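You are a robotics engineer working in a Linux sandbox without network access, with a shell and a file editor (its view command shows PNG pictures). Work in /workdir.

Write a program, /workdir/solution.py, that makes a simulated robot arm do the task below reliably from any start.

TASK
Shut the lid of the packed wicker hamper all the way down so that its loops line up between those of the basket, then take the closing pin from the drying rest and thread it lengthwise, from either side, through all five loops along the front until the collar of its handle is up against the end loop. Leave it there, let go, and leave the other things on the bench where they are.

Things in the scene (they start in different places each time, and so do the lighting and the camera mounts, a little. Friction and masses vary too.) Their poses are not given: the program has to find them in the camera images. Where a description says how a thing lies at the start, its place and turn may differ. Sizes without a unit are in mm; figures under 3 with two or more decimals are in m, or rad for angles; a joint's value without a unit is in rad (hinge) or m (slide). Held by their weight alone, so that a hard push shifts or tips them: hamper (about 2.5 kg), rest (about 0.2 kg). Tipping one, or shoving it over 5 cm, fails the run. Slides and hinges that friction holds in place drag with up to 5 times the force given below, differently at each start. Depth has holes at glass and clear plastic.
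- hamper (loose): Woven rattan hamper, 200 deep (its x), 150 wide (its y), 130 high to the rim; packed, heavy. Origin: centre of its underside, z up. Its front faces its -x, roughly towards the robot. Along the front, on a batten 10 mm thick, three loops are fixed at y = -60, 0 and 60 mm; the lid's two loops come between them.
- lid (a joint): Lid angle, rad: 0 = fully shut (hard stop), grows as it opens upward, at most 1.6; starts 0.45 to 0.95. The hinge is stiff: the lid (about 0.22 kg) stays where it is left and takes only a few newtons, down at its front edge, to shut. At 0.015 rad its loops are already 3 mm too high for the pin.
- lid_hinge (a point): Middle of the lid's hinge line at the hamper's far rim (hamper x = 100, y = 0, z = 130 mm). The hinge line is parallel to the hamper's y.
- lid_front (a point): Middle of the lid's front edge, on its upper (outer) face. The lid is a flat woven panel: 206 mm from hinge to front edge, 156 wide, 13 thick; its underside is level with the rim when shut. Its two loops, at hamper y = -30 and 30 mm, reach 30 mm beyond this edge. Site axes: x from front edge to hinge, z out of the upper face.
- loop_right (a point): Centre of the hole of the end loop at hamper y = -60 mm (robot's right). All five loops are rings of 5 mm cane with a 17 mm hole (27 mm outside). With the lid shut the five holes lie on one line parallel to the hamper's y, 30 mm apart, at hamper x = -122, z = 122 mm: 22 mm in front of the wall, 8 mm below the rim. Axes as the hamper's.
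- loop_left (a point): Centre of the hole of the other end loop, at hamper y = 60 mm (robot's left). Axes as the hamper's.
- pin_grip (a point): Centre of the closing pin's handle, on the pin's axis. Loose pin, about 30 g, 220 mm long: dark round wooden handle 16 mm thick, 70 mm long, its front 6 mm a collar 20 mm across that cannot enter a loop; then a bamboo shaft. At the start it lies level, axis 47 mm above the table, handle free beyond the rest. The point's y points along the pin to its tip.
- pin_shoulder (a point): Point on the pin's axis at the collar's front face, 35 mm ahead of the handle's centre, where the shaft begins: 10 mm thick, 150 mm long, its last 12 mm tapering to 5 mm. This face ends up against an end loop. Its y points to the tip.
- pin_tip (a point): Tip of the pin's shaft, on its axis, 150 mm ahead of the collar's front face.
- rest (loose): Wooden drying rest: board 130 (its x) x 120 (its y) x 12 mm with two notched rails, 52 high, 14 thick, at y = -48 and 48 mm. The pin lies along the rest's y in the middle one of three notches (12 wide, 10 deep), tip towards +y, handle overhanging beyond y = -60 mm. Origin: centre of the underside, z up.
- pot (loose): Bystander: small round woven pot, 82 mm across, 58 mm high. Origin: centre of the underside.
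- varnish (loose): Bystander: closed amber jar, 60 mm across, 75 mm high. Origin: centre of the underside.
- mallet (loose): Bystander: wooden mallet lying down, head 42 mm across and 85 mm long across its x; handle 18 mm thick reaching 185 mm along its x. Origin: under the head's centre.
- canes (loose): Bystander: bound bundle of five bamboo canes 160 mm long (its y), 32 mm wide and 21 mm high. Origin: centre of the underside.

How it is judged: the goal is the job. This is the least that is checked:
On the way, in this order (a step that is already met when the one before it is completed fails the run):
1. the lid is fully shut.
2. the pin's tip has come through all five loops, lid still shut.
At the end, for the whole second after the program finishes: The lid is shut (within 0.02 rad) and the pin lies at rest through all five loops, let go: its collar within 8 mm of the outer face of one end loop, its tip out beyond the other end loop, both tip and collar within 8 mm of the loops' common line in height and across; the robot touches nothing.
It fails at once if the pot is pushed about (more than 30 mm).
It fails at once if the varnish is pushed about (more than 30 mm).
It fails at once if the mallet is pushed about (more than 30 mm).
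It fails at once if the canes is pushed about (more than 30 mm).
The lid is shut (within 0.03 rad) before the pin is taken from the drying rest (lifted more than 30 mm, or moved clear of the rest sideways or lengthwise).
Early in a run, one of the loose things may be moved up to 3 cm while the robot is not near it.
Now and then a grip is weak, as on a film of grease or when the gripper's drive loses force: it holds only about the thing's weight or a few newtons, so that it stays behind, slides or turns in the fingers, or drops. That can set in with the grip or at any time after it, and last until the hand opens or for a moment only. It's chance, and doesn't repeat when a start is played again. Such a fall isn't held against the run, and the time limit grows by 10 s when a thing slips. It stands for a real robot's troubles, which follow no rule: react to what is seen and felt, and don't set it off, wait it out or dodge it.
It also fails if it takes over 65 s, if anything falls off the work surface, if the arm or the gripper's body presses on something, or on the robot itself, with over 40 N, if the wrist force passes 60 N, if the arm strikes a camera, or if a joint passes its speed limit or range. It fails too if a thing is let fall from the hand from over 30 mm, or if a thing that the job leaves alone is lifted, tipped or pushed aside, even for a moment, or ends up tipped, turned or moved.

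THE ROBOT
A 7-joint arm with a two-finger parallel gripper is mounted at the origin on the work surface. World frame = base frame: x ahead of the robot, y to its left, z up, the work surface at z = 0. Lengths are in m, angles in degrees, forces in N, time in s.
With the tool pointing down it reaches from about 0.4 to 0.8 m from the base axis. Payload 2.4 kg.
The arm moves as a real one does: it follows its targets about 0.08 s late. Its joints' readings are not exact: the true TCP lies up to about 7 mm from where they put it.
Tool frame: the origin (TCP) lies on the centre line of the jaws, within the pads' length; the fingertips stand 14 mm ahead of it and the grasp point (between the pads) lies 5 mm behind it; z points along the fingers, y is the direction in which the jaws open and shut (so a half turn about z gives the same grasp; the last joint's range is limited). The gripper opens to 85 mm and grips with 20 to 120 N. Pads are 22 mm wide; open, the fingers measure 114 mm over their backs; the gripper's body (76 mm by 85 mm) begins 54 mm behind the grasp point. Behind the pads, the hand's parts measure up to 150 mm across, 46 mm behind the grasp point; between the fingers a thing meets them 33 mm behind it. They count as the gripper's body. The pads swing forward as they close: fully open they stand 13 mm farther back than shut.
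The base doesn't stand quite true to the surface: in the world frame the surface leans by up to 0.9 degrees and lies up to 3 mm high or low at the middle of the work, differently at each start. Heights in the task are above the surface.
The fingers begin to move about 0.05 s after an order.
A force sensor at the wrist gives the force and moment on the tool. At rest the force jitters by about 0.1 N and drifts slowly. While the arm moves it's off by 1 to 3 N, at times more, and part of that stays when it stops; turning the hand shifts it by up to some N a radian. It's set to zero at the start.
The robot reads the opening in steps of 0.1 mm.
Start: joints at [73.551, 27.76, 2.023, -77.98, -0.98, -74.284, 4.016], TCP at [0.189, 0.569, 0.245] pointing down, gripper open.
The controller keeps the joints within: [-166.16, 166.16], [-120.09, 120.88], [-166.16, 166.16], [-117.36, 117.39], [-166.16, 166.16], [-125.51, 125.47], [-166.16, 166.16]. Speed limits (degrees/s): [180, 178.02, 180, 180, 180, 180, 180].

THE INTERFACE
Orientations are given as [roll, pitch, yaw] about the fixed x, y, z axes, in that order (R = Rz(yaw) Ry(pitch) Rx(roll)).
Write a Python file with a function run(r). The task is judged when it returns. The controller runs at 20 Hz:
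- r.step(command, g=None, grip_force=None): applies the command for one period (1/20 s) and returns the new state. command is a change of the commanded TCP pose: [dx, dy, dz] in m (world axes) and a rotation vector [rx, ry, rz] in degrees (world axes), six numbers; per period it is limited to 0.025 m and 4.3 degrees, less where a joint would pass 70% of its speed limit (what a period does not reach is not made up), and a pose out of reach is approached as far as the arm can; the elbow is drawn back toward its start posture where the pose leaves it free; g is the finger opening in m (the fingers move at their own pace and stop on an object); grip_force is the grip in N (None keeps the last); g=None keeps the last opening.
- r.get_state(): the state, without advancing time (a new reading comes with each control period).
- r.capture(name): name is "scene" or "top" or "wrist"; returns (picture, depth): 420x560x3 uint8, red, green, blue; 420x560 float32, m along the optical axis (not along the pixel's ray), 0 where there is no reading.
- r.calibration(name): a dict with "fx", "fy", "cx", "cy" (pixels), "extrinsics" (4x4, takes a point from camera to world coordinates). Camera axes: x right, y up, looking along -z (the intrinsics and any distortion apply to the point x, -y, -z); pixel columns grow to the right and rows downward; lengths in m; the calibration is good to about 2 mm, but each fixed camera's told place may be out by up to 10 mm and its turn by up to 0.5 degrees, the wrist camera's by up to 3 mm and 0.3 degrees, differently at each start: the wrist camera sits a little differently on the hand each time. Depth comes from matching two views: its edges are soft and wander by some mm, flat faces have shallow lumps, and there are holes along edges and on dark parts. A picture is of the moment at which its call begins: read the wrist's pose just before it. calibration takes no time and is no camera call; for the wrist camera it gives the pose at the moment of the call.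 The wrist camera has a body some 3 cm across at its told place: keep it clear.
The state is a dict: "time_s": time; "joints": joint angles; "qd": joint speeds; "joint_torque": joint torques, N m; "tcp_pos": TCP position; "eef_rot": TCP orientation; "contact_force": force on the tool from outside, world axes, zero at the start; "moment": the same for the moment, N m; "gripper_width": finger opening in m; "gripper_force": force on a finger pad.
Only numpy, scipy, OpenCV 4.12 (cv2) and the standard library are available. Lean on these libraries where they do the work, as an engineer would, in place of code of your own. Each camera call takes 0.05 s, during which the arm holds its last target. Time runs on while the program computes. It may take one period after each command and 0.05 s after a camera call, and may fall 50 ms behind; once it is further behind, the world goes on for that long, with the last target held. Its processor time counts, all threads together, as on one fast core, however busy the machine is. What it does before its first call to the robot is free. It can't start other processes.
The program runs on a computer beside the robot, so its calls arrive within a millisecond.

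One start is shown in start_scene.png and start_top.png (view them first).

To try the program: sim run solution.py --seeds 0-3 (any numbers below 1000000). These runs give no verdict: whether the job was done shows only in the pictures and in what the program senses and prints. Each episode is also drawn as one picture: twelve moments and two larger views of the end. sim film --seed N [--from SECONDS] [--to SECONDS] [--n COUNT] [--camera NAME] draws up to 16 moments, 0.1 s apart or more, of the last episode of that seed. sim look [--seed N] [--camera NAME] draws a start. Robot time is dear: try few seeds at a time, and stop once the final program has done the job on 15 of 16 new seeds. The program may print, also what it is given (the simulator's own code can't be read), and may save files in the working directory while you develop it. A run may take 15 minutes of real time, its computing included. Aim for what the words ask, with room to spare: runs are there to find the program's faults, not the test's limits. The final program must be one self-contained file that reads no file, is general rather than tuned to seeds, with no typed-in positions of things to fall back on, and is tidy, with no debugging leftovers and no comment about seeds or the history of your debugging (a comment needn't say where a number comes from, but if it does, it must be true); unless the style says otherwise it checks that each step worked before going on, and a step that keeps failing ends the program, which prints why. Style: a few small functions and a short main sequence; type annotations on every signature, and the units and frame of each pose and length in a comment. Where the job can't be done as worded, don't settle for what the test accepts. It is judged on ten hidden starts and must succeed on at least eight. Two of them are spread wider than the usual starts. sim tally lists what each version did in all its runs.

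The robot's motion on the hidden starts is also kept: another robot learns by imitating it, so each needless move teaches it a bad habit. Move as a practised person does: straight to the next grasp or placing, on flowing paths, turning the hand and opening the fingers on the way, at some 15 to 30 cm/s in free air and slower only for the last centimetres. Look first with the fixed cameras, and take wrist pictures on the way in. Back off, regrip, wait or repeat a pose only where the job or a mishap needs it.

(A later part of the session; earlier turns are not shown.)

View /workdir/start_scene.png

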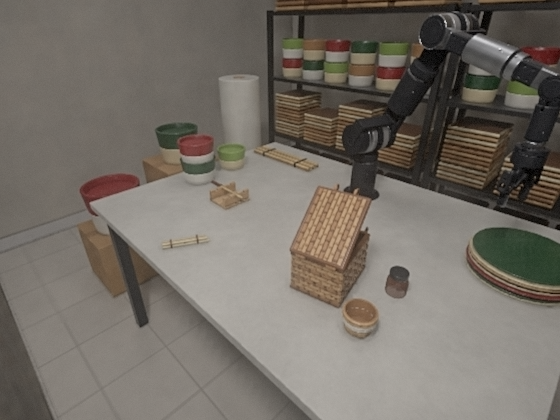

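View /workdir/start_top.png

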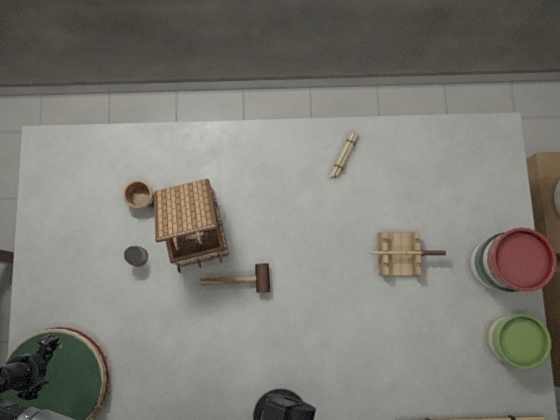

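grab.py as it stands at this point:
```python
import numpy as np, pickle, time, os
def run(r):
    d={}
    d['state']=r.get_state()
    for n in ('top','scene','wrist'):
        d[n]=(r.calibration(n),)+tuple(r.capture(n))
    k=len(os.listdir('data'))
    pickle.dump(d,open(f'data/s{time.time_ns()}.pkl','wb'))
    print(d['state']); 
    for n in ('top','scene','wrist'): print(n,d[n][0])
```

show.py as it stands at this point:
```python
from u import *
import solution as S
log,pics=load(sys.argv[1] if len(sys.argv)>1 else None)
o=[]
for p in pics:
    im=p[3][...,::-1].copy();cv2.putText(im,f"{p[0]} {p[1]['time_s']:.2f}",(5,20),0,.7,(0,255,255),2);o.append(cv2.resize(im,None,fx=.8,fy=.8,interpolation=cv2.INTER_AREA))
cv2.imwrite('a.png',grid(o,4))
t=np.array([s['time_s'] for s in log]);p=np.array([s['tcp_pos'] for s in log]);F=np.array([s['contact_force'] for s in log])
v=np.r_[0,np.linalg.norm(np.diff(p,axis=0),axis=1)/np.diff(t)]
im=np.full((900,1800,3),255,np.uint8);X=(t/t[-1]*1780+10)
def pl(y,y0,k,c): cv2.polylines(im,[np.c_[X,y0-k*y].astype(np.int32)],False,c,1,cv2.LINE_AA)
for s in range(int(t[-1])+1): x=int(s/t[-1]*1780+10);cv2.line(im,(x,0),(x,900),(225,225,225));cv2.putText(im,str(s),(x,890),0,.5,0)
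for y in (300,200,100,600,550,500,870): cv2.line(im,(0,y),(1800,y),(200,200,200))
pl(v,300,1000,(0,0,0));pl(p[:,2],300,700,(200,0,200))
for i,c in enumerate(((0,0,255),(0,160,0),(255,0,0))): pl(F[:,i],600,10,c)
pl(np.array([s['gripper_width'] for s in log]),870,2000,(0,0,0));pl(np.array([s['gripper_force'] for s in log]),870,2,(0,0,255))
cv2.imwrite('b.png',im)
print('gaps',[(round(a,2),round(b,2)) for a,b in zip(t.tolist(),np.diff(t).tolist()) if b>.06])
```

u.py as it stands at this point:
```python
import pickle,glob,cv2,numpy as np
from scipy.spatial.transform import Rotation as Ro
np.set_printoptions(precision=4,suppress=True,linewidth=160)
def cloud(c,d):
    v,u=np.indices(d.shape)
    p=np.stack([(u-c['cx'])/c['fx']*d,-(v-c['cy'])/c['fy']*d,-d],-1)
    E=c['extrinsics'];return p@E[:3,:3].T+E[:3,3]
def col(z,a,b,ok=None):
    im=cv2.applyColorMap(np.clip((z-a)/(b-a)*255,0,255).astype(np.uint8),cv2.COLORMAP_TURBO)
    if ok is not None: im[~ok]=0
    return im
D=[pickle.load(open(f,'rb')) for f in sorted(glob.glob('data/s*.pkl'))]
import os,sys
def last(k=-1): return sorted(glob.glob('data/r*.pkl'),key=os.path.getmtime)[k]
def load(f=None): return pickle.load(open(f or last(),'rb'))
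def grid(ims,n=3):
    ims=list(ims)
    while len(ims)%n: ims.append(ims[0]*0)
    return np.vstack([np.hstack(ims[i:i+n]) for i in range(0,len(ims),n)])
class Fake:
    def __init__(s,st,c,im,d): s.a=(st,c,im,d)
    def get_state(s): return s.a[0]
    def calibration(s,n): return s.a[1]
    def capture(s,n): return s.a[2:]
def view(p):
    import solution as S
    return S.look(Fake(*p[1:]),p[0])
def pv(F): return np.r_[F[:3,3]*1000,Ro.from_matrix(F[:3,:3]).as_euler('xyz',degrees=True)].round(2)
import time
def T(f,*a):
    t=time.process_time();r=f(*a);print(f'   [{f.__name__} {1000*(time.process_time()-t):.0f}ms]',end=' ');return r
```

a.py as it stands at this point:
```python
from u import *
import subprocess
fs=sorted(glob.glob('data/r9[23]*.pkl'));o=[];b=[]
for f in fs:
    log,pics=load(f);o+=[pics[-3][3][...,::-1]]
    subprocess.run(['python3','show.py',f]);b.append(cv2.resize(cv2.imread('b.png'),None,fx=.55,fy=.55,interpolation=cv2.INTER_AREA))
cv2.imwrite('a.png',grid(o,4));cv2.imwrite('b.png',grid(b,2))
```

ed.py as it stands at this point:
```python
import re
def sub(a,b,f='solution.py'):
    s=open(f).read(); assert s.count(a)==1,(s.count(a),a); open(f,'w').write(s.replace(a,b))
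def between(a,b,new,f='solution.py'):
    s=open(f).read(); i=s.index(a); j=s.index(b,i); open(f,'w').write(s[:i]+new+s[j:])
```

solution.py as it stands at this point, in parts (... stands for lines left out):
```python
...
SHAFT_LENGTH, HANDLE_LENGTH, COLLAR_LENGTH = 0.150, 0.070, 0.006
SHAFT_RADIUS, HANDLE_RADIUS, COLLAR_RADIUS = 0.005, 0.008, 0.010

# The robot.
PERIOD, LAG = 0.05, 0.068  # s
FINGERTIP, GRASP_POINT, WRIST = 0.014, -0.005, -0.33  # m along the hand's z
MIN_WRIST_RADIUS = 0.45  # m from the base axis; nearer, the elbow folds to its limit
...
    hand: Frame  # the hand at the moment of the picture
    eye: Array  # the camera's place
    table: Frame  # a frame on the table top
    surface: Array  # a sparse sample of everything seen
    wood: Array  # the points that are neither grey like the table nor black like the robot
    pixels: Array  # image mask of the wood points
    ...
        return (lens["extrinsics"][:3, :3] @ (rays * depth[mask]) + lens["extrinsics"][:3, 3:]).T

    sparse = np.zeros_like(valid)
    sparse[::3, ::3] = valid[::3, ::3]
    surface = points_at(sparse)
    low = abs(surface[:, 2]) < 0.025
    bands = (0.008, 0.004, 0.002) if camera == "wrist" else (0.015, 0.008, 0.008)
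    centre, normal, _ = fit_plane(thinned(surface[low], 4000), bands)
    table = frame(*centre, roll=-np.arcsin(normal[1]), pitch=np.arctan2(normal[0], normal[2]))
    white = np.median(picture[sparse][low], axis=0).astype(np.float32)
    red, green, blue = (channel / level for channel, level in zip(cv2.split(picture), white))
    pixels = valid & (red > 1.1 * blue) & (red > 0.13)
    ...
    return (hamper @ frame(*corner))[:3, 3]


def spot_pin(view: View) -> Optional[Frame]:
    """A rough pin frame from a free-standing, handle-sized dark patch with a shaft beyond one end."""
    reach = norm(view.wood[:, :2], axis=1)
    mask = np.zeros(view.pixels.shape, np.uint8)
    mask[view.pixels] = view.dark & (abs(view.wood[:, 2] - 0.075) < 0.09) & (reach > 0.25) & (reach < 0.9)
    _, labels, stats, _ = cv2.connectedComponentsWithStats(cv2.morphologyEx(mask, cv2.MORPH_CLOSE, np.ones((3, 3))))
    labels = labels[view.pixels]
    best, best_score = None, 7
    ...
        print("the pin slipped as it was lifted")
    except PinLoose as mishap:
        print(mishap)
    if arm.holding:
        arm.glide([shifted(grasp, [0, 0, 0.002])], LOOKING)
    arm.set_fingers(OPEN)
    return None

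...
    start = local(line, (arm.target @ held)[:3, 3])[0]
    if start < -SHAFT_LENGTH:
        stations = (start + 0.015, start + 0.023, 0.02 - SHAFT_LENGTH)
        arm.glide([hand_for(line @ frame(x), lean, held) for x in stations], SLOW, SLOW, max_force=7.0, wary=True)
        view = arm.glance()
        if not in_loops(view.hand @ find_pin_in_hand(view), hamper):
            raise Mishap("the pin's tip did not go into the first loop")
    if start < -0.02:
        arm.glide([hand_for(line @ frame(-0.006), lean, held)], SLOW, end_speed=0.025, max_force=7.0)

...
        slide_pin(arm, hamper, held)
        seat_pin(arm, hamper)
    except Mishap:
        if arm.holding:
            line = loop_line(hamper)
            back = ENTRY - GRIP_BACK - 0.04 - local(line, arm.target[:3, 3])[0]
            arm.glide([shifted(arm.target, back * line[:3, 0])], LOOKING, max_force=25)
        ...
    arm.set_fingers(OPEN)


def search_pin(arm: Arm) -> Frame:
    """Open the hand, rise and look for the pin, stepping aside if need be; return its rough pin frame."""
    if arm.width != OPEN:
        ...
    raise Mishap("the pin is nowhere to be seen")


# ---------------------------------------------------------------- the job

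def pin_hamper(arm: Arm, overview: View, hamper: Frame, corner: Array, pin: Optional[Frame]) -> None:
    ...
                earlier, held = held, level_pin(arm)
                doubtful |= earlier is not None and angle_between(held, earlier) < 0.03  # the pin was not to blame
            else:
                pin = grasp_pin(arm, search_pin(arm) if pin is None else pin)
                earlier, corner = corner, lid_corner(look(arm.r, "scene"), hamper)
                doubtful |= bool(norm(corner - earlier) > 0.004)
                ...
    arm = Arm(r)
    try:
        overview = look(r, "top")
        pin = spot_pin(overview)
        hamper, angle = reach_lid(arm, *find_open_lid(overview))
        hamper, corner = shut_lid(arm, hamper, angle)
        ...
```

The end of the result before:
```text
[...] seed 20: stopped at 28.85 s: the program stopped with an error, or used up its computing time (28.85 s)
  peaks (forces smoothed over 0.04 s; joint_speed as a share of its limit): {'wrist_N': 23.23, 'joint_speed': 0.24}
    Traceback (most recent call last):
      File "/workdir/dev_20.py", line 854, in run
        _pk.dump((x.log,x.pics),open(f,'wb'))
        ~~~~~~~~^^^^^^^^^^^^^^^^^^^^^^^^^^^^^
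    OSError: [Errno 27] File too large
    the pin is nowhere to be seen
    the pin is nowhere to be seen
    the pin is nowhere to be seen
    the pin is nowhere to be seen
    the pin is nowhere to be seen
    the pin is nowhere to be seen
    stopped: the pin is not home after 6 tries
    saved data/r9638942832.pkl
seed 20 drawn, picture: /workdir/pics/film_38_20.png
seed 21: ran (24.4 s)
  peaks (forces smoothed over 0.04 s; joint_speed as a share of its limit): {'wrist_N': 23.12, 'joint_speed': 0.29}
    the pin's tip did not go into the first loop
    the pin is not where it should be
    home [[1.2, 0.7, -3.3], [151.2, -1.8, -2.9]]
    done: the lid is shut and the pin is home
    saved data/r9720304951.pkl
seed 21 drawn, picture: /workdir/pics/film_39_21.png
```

```bash
cd /workdir; rm data/r9638942832.pkl; sim run grab.py --seeds 20 >/dev/null; python3 show.py data/r9532399830.pkl; cp a.png c.png; cat > a.py <<'E'
from u import *
import solution as S
x=D[-1];v=view(('top',x['state'])+x['top']);im=x['top'][1]
m=np.zeros((420,560,3),np.uint8);m[v.pixels]=np.c_[v.dark*0+120,(v.hue>55)*255,v.dark*255]
H=np.zeros((420,560));H[v.pixels]=v.hue
cv2.imwrite('a.png',np.hstack([cv2.resize(q[110:330,260:500],None,fx=3,fy=3,interpolation=cv2.INTER_NEAREST) for q in (im[...,::-1],m,col(H,0,70,v.pixels))]))
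E
python3 a.py
```

View /workdir/a.png

View /workdir/c.png

View /workdir/b.png

View /workdir/pics/film_38_20.png

```text
gaps [(2.55, 0.1), (3.7, 0.1), (4.35, 0.1), (5.9, 0.1), (6.65, 0.1), (8.3, 0.1), (9.4, 0.1), (9.75, 0.1), (10.9, 0.1), (11.65, 0.1), (13.1, 0.1), (15.3, 0.15), (16.45, 0.15)]
```

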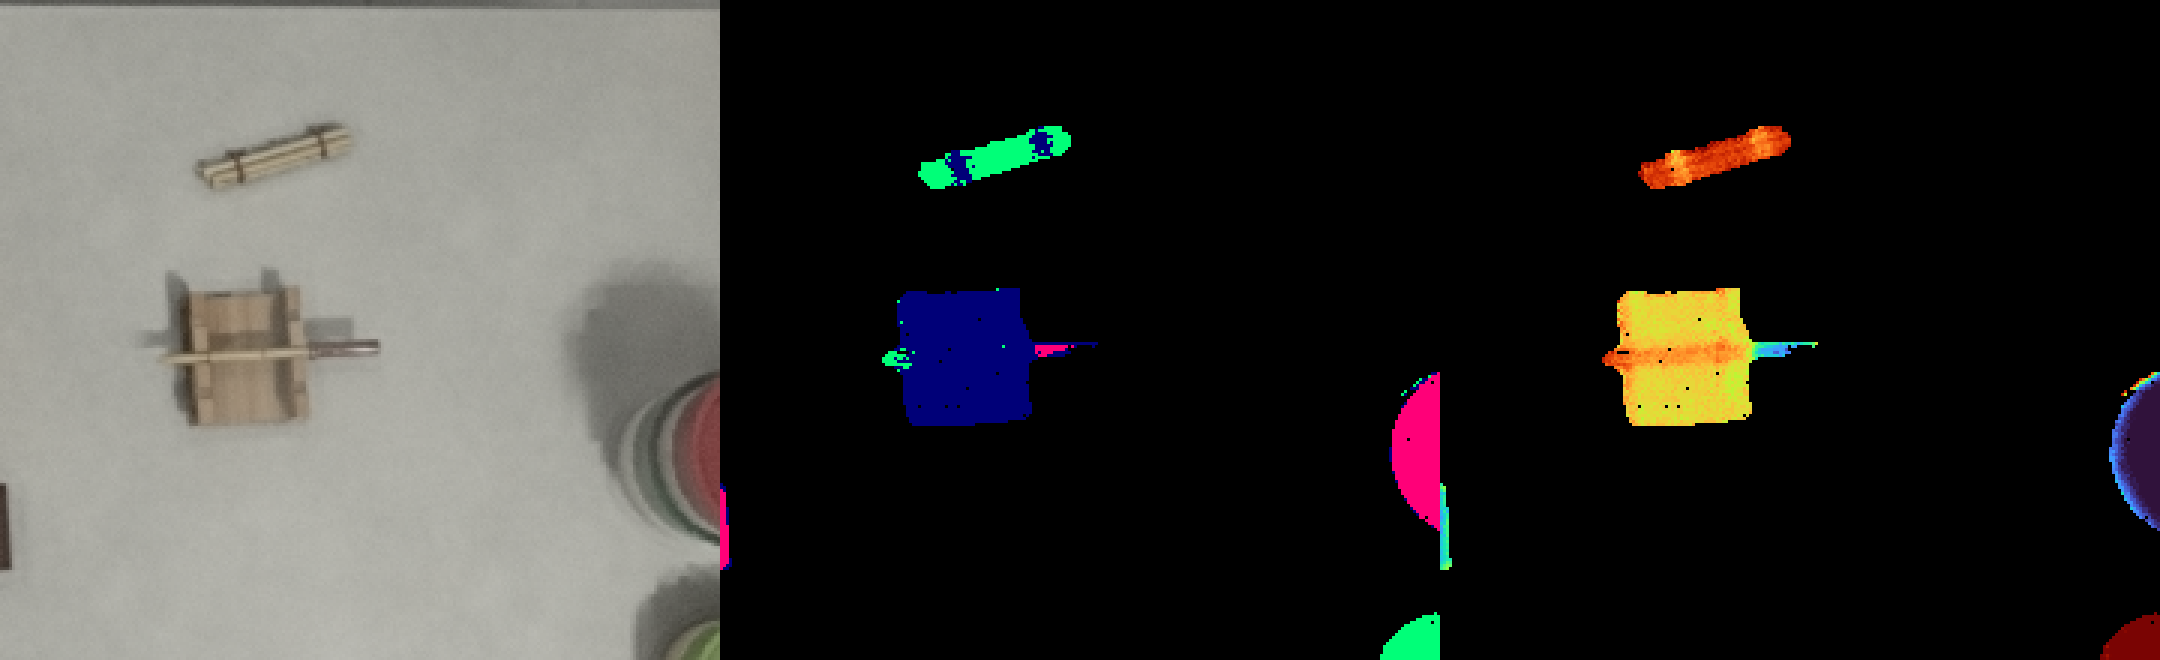

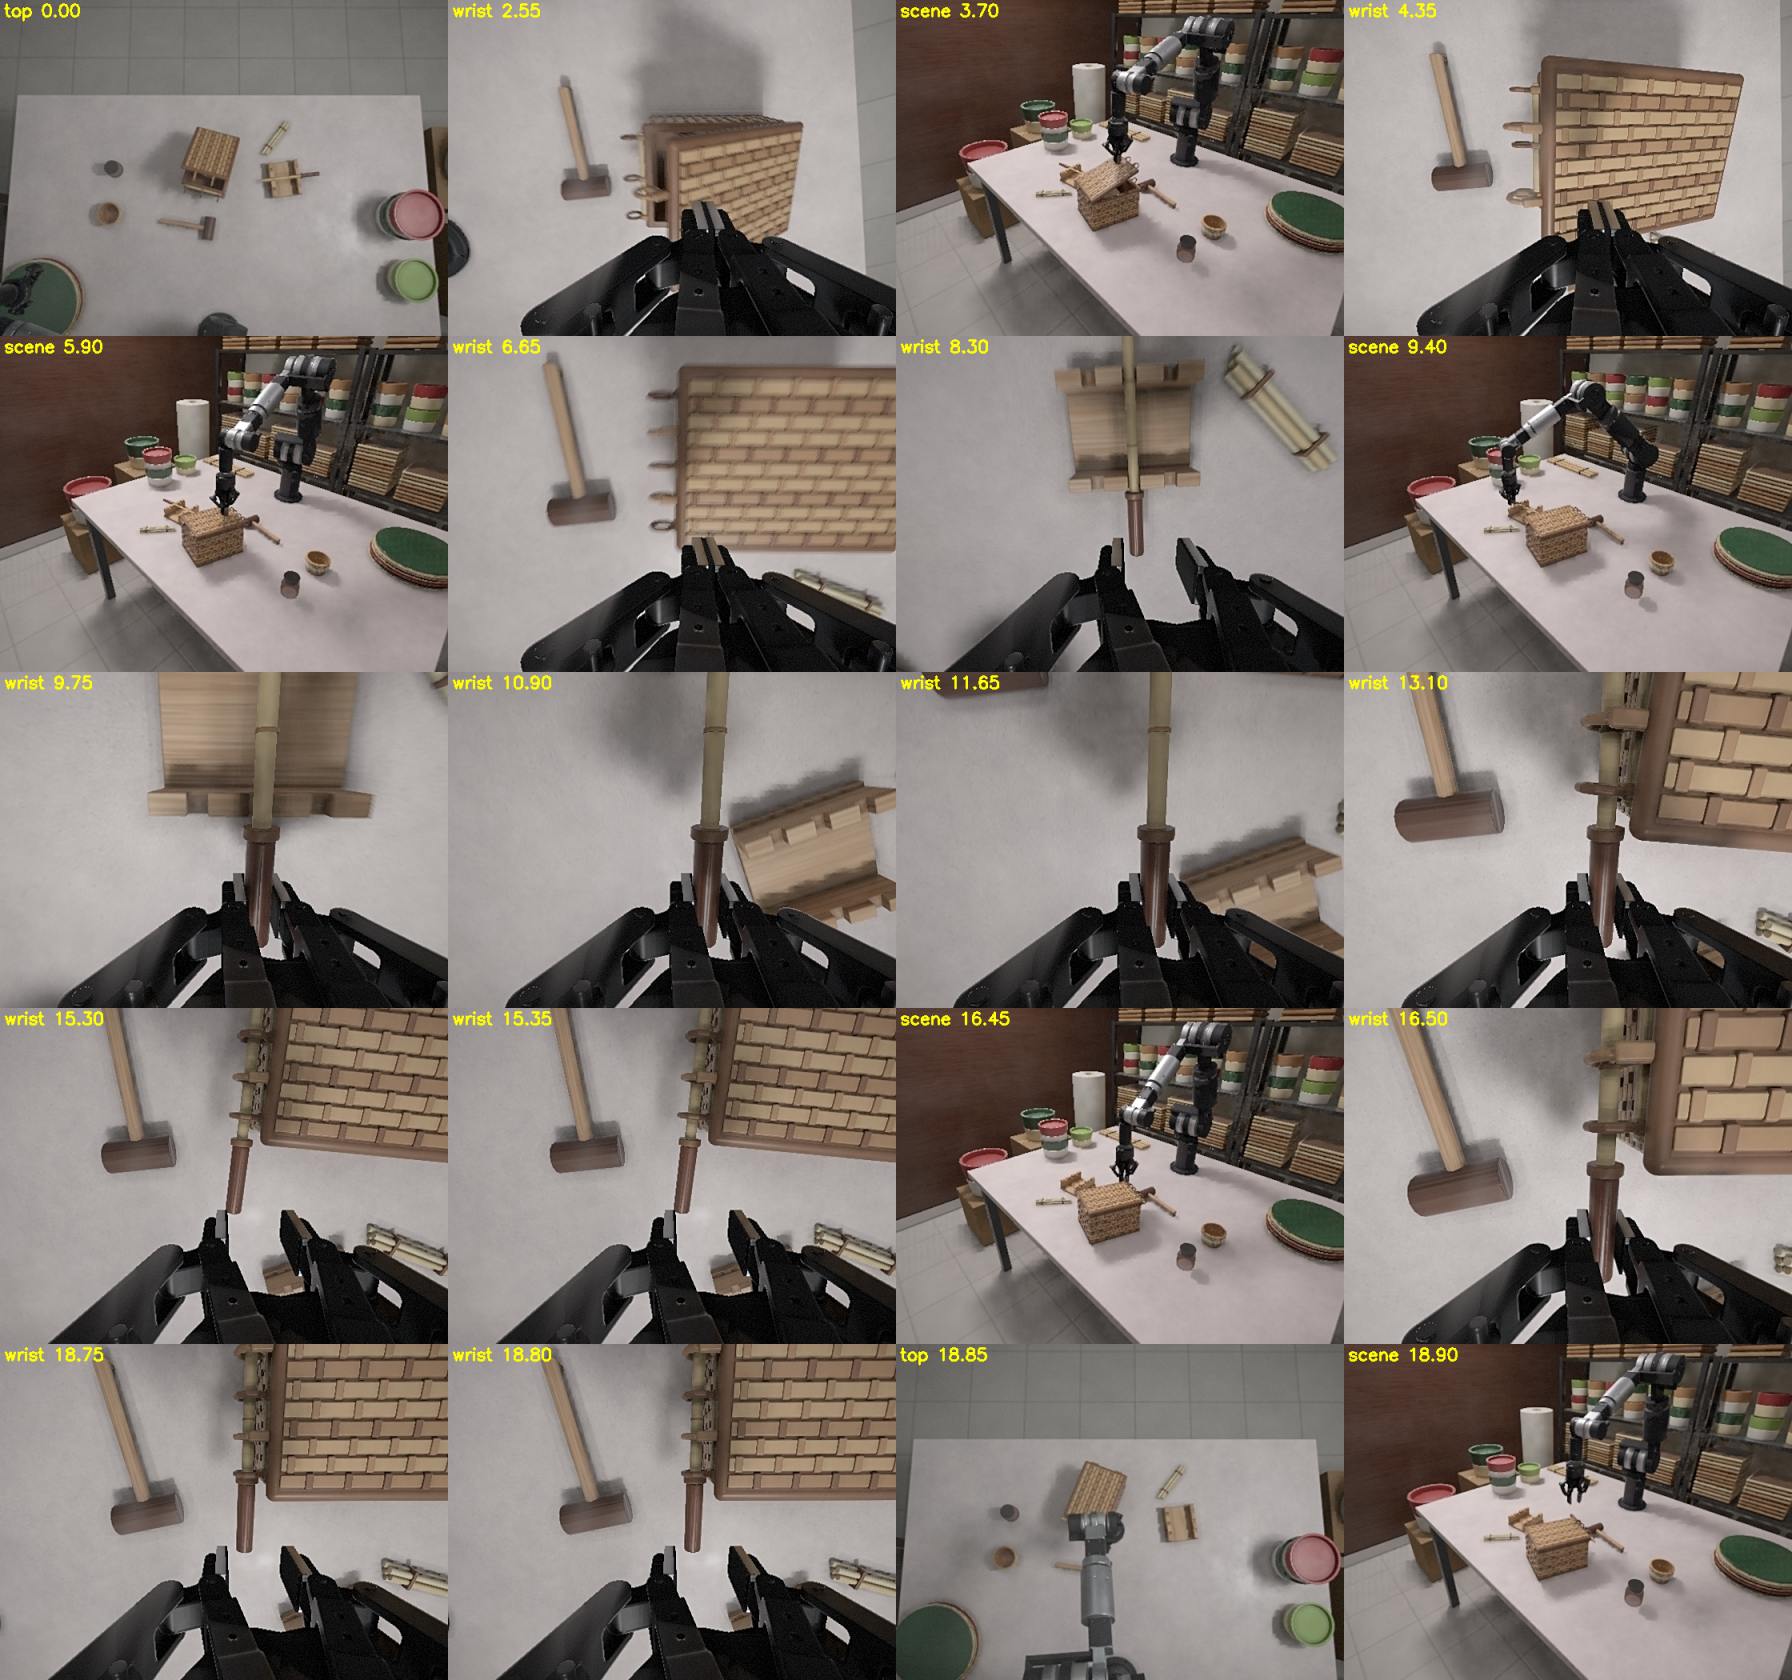

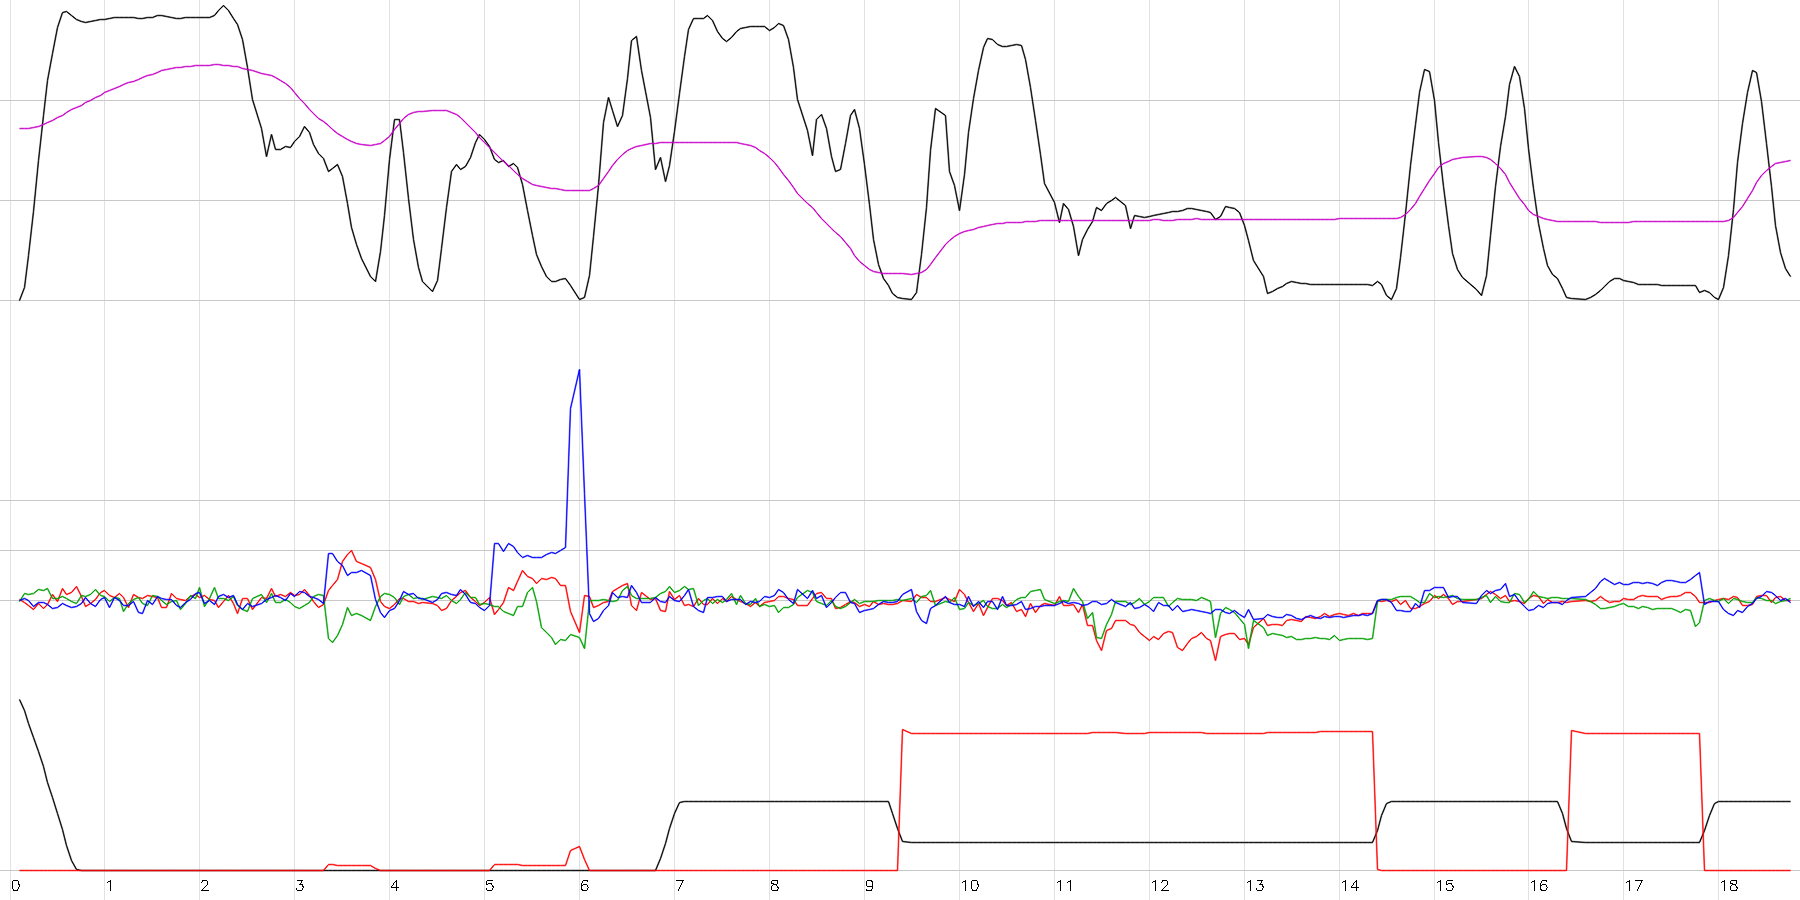

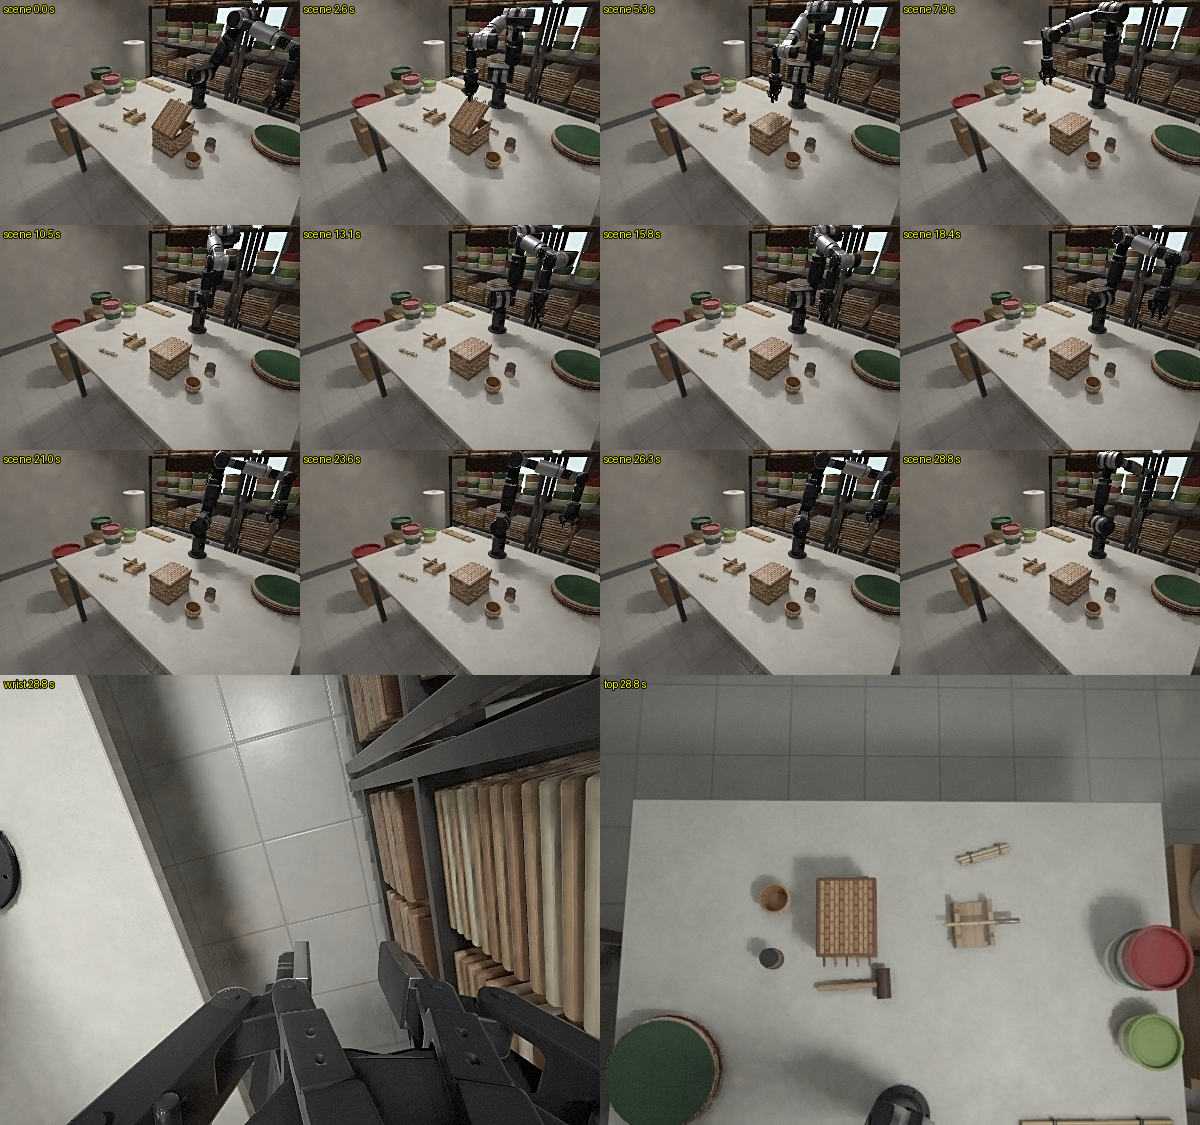

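```bash
cd /workdir; python3 - <<'E'
from ed import *
sub("    sparse[::3, ::3] = valid[::3, ::3]\n","    stride = 1 if camera == \"top\" else 3\n    sparse[::stride, ::stride] = valid[::stride, ::stride]\n")
sub("np.median(picture[sparse][low], axis=0)","np.median(thinned(picture[sparse][low], 4000), axis=0)")
sub("a sparse sample of everything seen","a sample of everything seen")
sub("# The robot.\n","""# The drying rest (m, its own frame: the pin lies along its y).
RAIL_Y, RAIL_LENGTH, RAIL_THICKNESS = 0.048, 0.130, 0.014
COLLAR_ON_REST = np.array([0.0, -0.060, 0.047])

# The robot.
""")
sub('def spot_pin(','''def find_pin_on_rest(view: View) -> Optional[Frame]:
    """A rough pin frame from the top camera: the best match of the raised outline of rails and pin."""
    cell = 0.005  # m
    xs, ys = np.arange(0.1, 0.95, cell), np.arange(-0.7, 0.7, cell)
    raised = np.float32(np.histogram2d(*view.surface[view.surface[:, 2] > 0.03, :2].T, (xs, ys))[0] > 0)
    span = np.arange(-28, 29) * cell
    grid = np.array(np.meshgrid(span, span, indexing="ij"))
    best, best_score = None, 0.5
    for yaw in np.radians(np.arange(0, 360, 5)):
        x, y = np.tensordot(frame(yaw=-yaw)[:2, :2], grid, 1)
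        rails = (abs(abs(y) - RAIL_Y) < RAIL_THICKNESS / 2 + 0.002) & (abs(x) < RAIL_LENGTH / 2)
        along = y - COLLAR_ON_REST[1]
        handle = (abs(x) < COLLAR_RADIUS) & (along > -HANDLE_LENGTH) & (along < 0)
        shaft = (abs(x) < SHAFT_RADIUS) & (along > 0) & (along < SHAFT_LENGTH)
        around = (abs(x) < RAIL_LENGTH / 2 + 0.015) & (abs(y) < 0.135) & ~(rails | handle | shaft)
        pattern = 0.65 * rails / rails.sum() + 0.35 * handle / handle.sum() - around / around.sum()
        _, score, _, (j, i) = cv2.minMaxLoc(cv2.matchTemplate(raised, np.float32(pattern), cv2.TM_CCORR))
        if score > best_score:
            rest = frame(xs[i] + span[-1] + cell / 2, ys[j] + span[-1] + cell / 2, yaw=yaw)
            best, best_score = rest @ frame(*COLLAR_ON_REST, yaw=np.pi / 2), score
    print('DBG',round(best_score,2),end=' ')
    return best


def spot_pin(''')
sub("cv2.MORPH_CLOSE, np.ones((3, 3))","cv2.MORPH_CLOSE, np.ones((5, 5))")
sub("pin = spot_pin(overview)","pin = find_pin_on_rest(overview)")
between('def search_pin','# ---------------------------------------------------------------- the job','''def search_pin(arm: Arm) -> Optional[Frame]:
    """Open the hand, rise and look for the pin, stepping aside if need be; return its rough pin frame."""
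    if arm.width != OPEN:
        arm.set_fingers(OPEN)
    x, y = arm.target[:2, 3]
    bearing, radius = np.arctan2(y, x), np.clip(np.hypot(x, y), 0.48, 0.62)
    rise = [shifted(arm.target, [0, 0, max(0.0, 0.25 - arm.target[2, 3])])]
    for aside in (-0.05, -0.5, -0.95, 0.4):
        lookout = frame(yaw=max(bearing + aside, -1.0)) @ frame(radius, 0, 0.3, roll=np.pi, yaw=np.pi / 2)
        arm.glide([*rise, lookout])
        rise = []
        for camera in ("wrist", "top"):
            pin = spot_pin(look(arm.r, camera))
            if pin is not None:
                return pin
    return None


''')
sub('''        try:
            if arm.holding:
                earlier, held''','''        if pin is None and not arm.holding:
            pin = search_pin(arm)
            if pin is None:
                raise Mishap("the pin is nowhere to be seen")
        try:
            if arm.holding:
                earlier, held''')
sub("grasp_pin(arm, search_pin(arm) if pin is None else pin)","grasp_pin(arm, pin)")
s=open('solution.py').read().replace("max_force=7.0","max_force=6.0");open('solution.py','w').write(s)
E
cat > a.py <<'E'
from u import *
import solution as S
P=[('top',x['state'])+x['top'] for x in D]+[load(f)[1][0] for f in sorted(glob.glob('data/r9*.pkl'))]
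for p in P:
    v=T(view,p);a=T(S.find_pin_on_rest,v);b=S.spot_pin(v);print(pv(a)[[0,1,5]],None if b is None else pv(np.linalg.inv(a)@b)[[0,1,5]])
E
OMP_NUM_THREADS=1 python3 a.py; python3 show.py data/r9720304951.pkl
```

View /workdir/a.png

```text
   [view 88ms] DBG 0.84    [find_pin_on_rest 126ms] [ 567.5  -204.46  120.  ] [ 1.51  0.35 -0.18]
   [view 54ms] DBG 0.81    [find_pin_on_rest 117ms] [ 507.08 -321.59   80.  ] [-4.76  1.39  3.21]
   [view 55ms] DBG 0.85    [find_pin_on_rest 98ms] [ 508.02 -353.88  110.  ] [-3.18  2.59  3.04]
   [view 43ms] DBG 0.84    [find_pin_on_rest 103ms] [ 553.02 -363.88  110.  ] [-6.3  -0.61  2.18]
   [view 51ms] DBG 0.85    [find_pin_on_rest 116ms] [ 487.5 -377.5   90. ] [-5.73 -1.04  0.72]
   [view 43ms] DBG 0.84    [find_pin_on_rest 118ms] [ 477.92 -206.59  100.  ] [-4.31  1.33 -1.02]
   [view 57ms] DBG 0.83    [find_pin_on_rest 115ms] [ 538.93 -348.46   50.  ] [-1.74  1.13 -0.08]
   [view 38ms] DBG 0.89    [find_pin_on_rest 128ms] [ 482.86 -391.88  115.  ] [-5.43  0.84 -2.54]
   [view 61ms] DBG 0.9    [find_pin_on_rest 119ms] [ 487.5 -267.5   90. ] [-3.16 -0.41 -1.49]
   [view 54ms] DBG 0.81    [find_pin_on_rest 113ms] [ 377.5  -379.46   60.  ] [-1.74  3.19  0.9 ]
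   [view 46ms] DBG 0.87    [find_pin_on_rest 124ms] [ 431.97 -370.46   75.  ] [-6.64  2.62 -0.15]
   [view 50ms] DBG 0.82    [find_pin_on_rest 122ms] [ 462.92 -291.59  100.  ] [-8.34  0.97 -0.63]
   [view 43ms] DBG 0.85    [find_pin_on_rest 120ms] [ 527.73 -277.27   95.  ] None
   [view 62ms] DBG 0.8    [find_pin_on_rest 121ms] [ 467.08 -221.59   80.  ] [-4.08  0.63 -3.37]
   [view 53ms] DBG 0.81    [find_pin_on_rest 122ms] [ 622.73 -302.27   95.  ] [-6.17  0.09  1.63]
   [view 60ms] DBG 0.81    [find_pin_on_rest 121ms] [ 467.86 -366.88  115.  ] [-3.5  -4.09 -4.84]
   [view 46ms] DBG 0.82    [find_pin_on_rest 125ms] [ 462.92 -291.59  100.  ] [-8.34  0.97 -0.63]
   [view 58ms] DBG 0.84    [find_pin_on_rest 125ms] [ 577.73 -212.27   95.  ] [-2.85  0.84  3.24]
   [view 44ms] DBG 0.83    [find_pin_on_rest 127ms] [ 508.03 -355.46  105.  ] [-3.    0.99 -2.7 ]
   [view 46ms] DBG 0.8    [find_pin_on_rest 126ms] [ 402.5  -359.46   60.  ] [-1.02  4.09 -2.53]
   [view 49ms] DBG 0.81    [find_pin_on_rest 124ms] [ 547.08 -211.59   80.  ] [-5.1   2.94 -2.25]
   [view 51ms] DBG 0.79    [find_pin_on_rest 124ms] [ 587.73 -292.27   95.  ] [-4.91  2.91  0.55]
   [view 63ms] DBG 0.85    [find_pin_on_rest 119ms] [ 508.02 -383.88  110.  ] [-2.83 -2.89 -0.35]
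gaps [(2.7, 0.1), (4.9, 0.1), (5.65, 0.1), (7.35, 0.1), (8.4, 0.1), (8.75, 0.1), (9.95, 0.1), (10.2, 0.1), (10.8, 0.1), (15.6, 0.1), (16.8, 0.1), (17.85, 0.1), (18.2, 0.1), (19.15, 0.1), (19.95, 0.1), (21.35, 0.1)]
```

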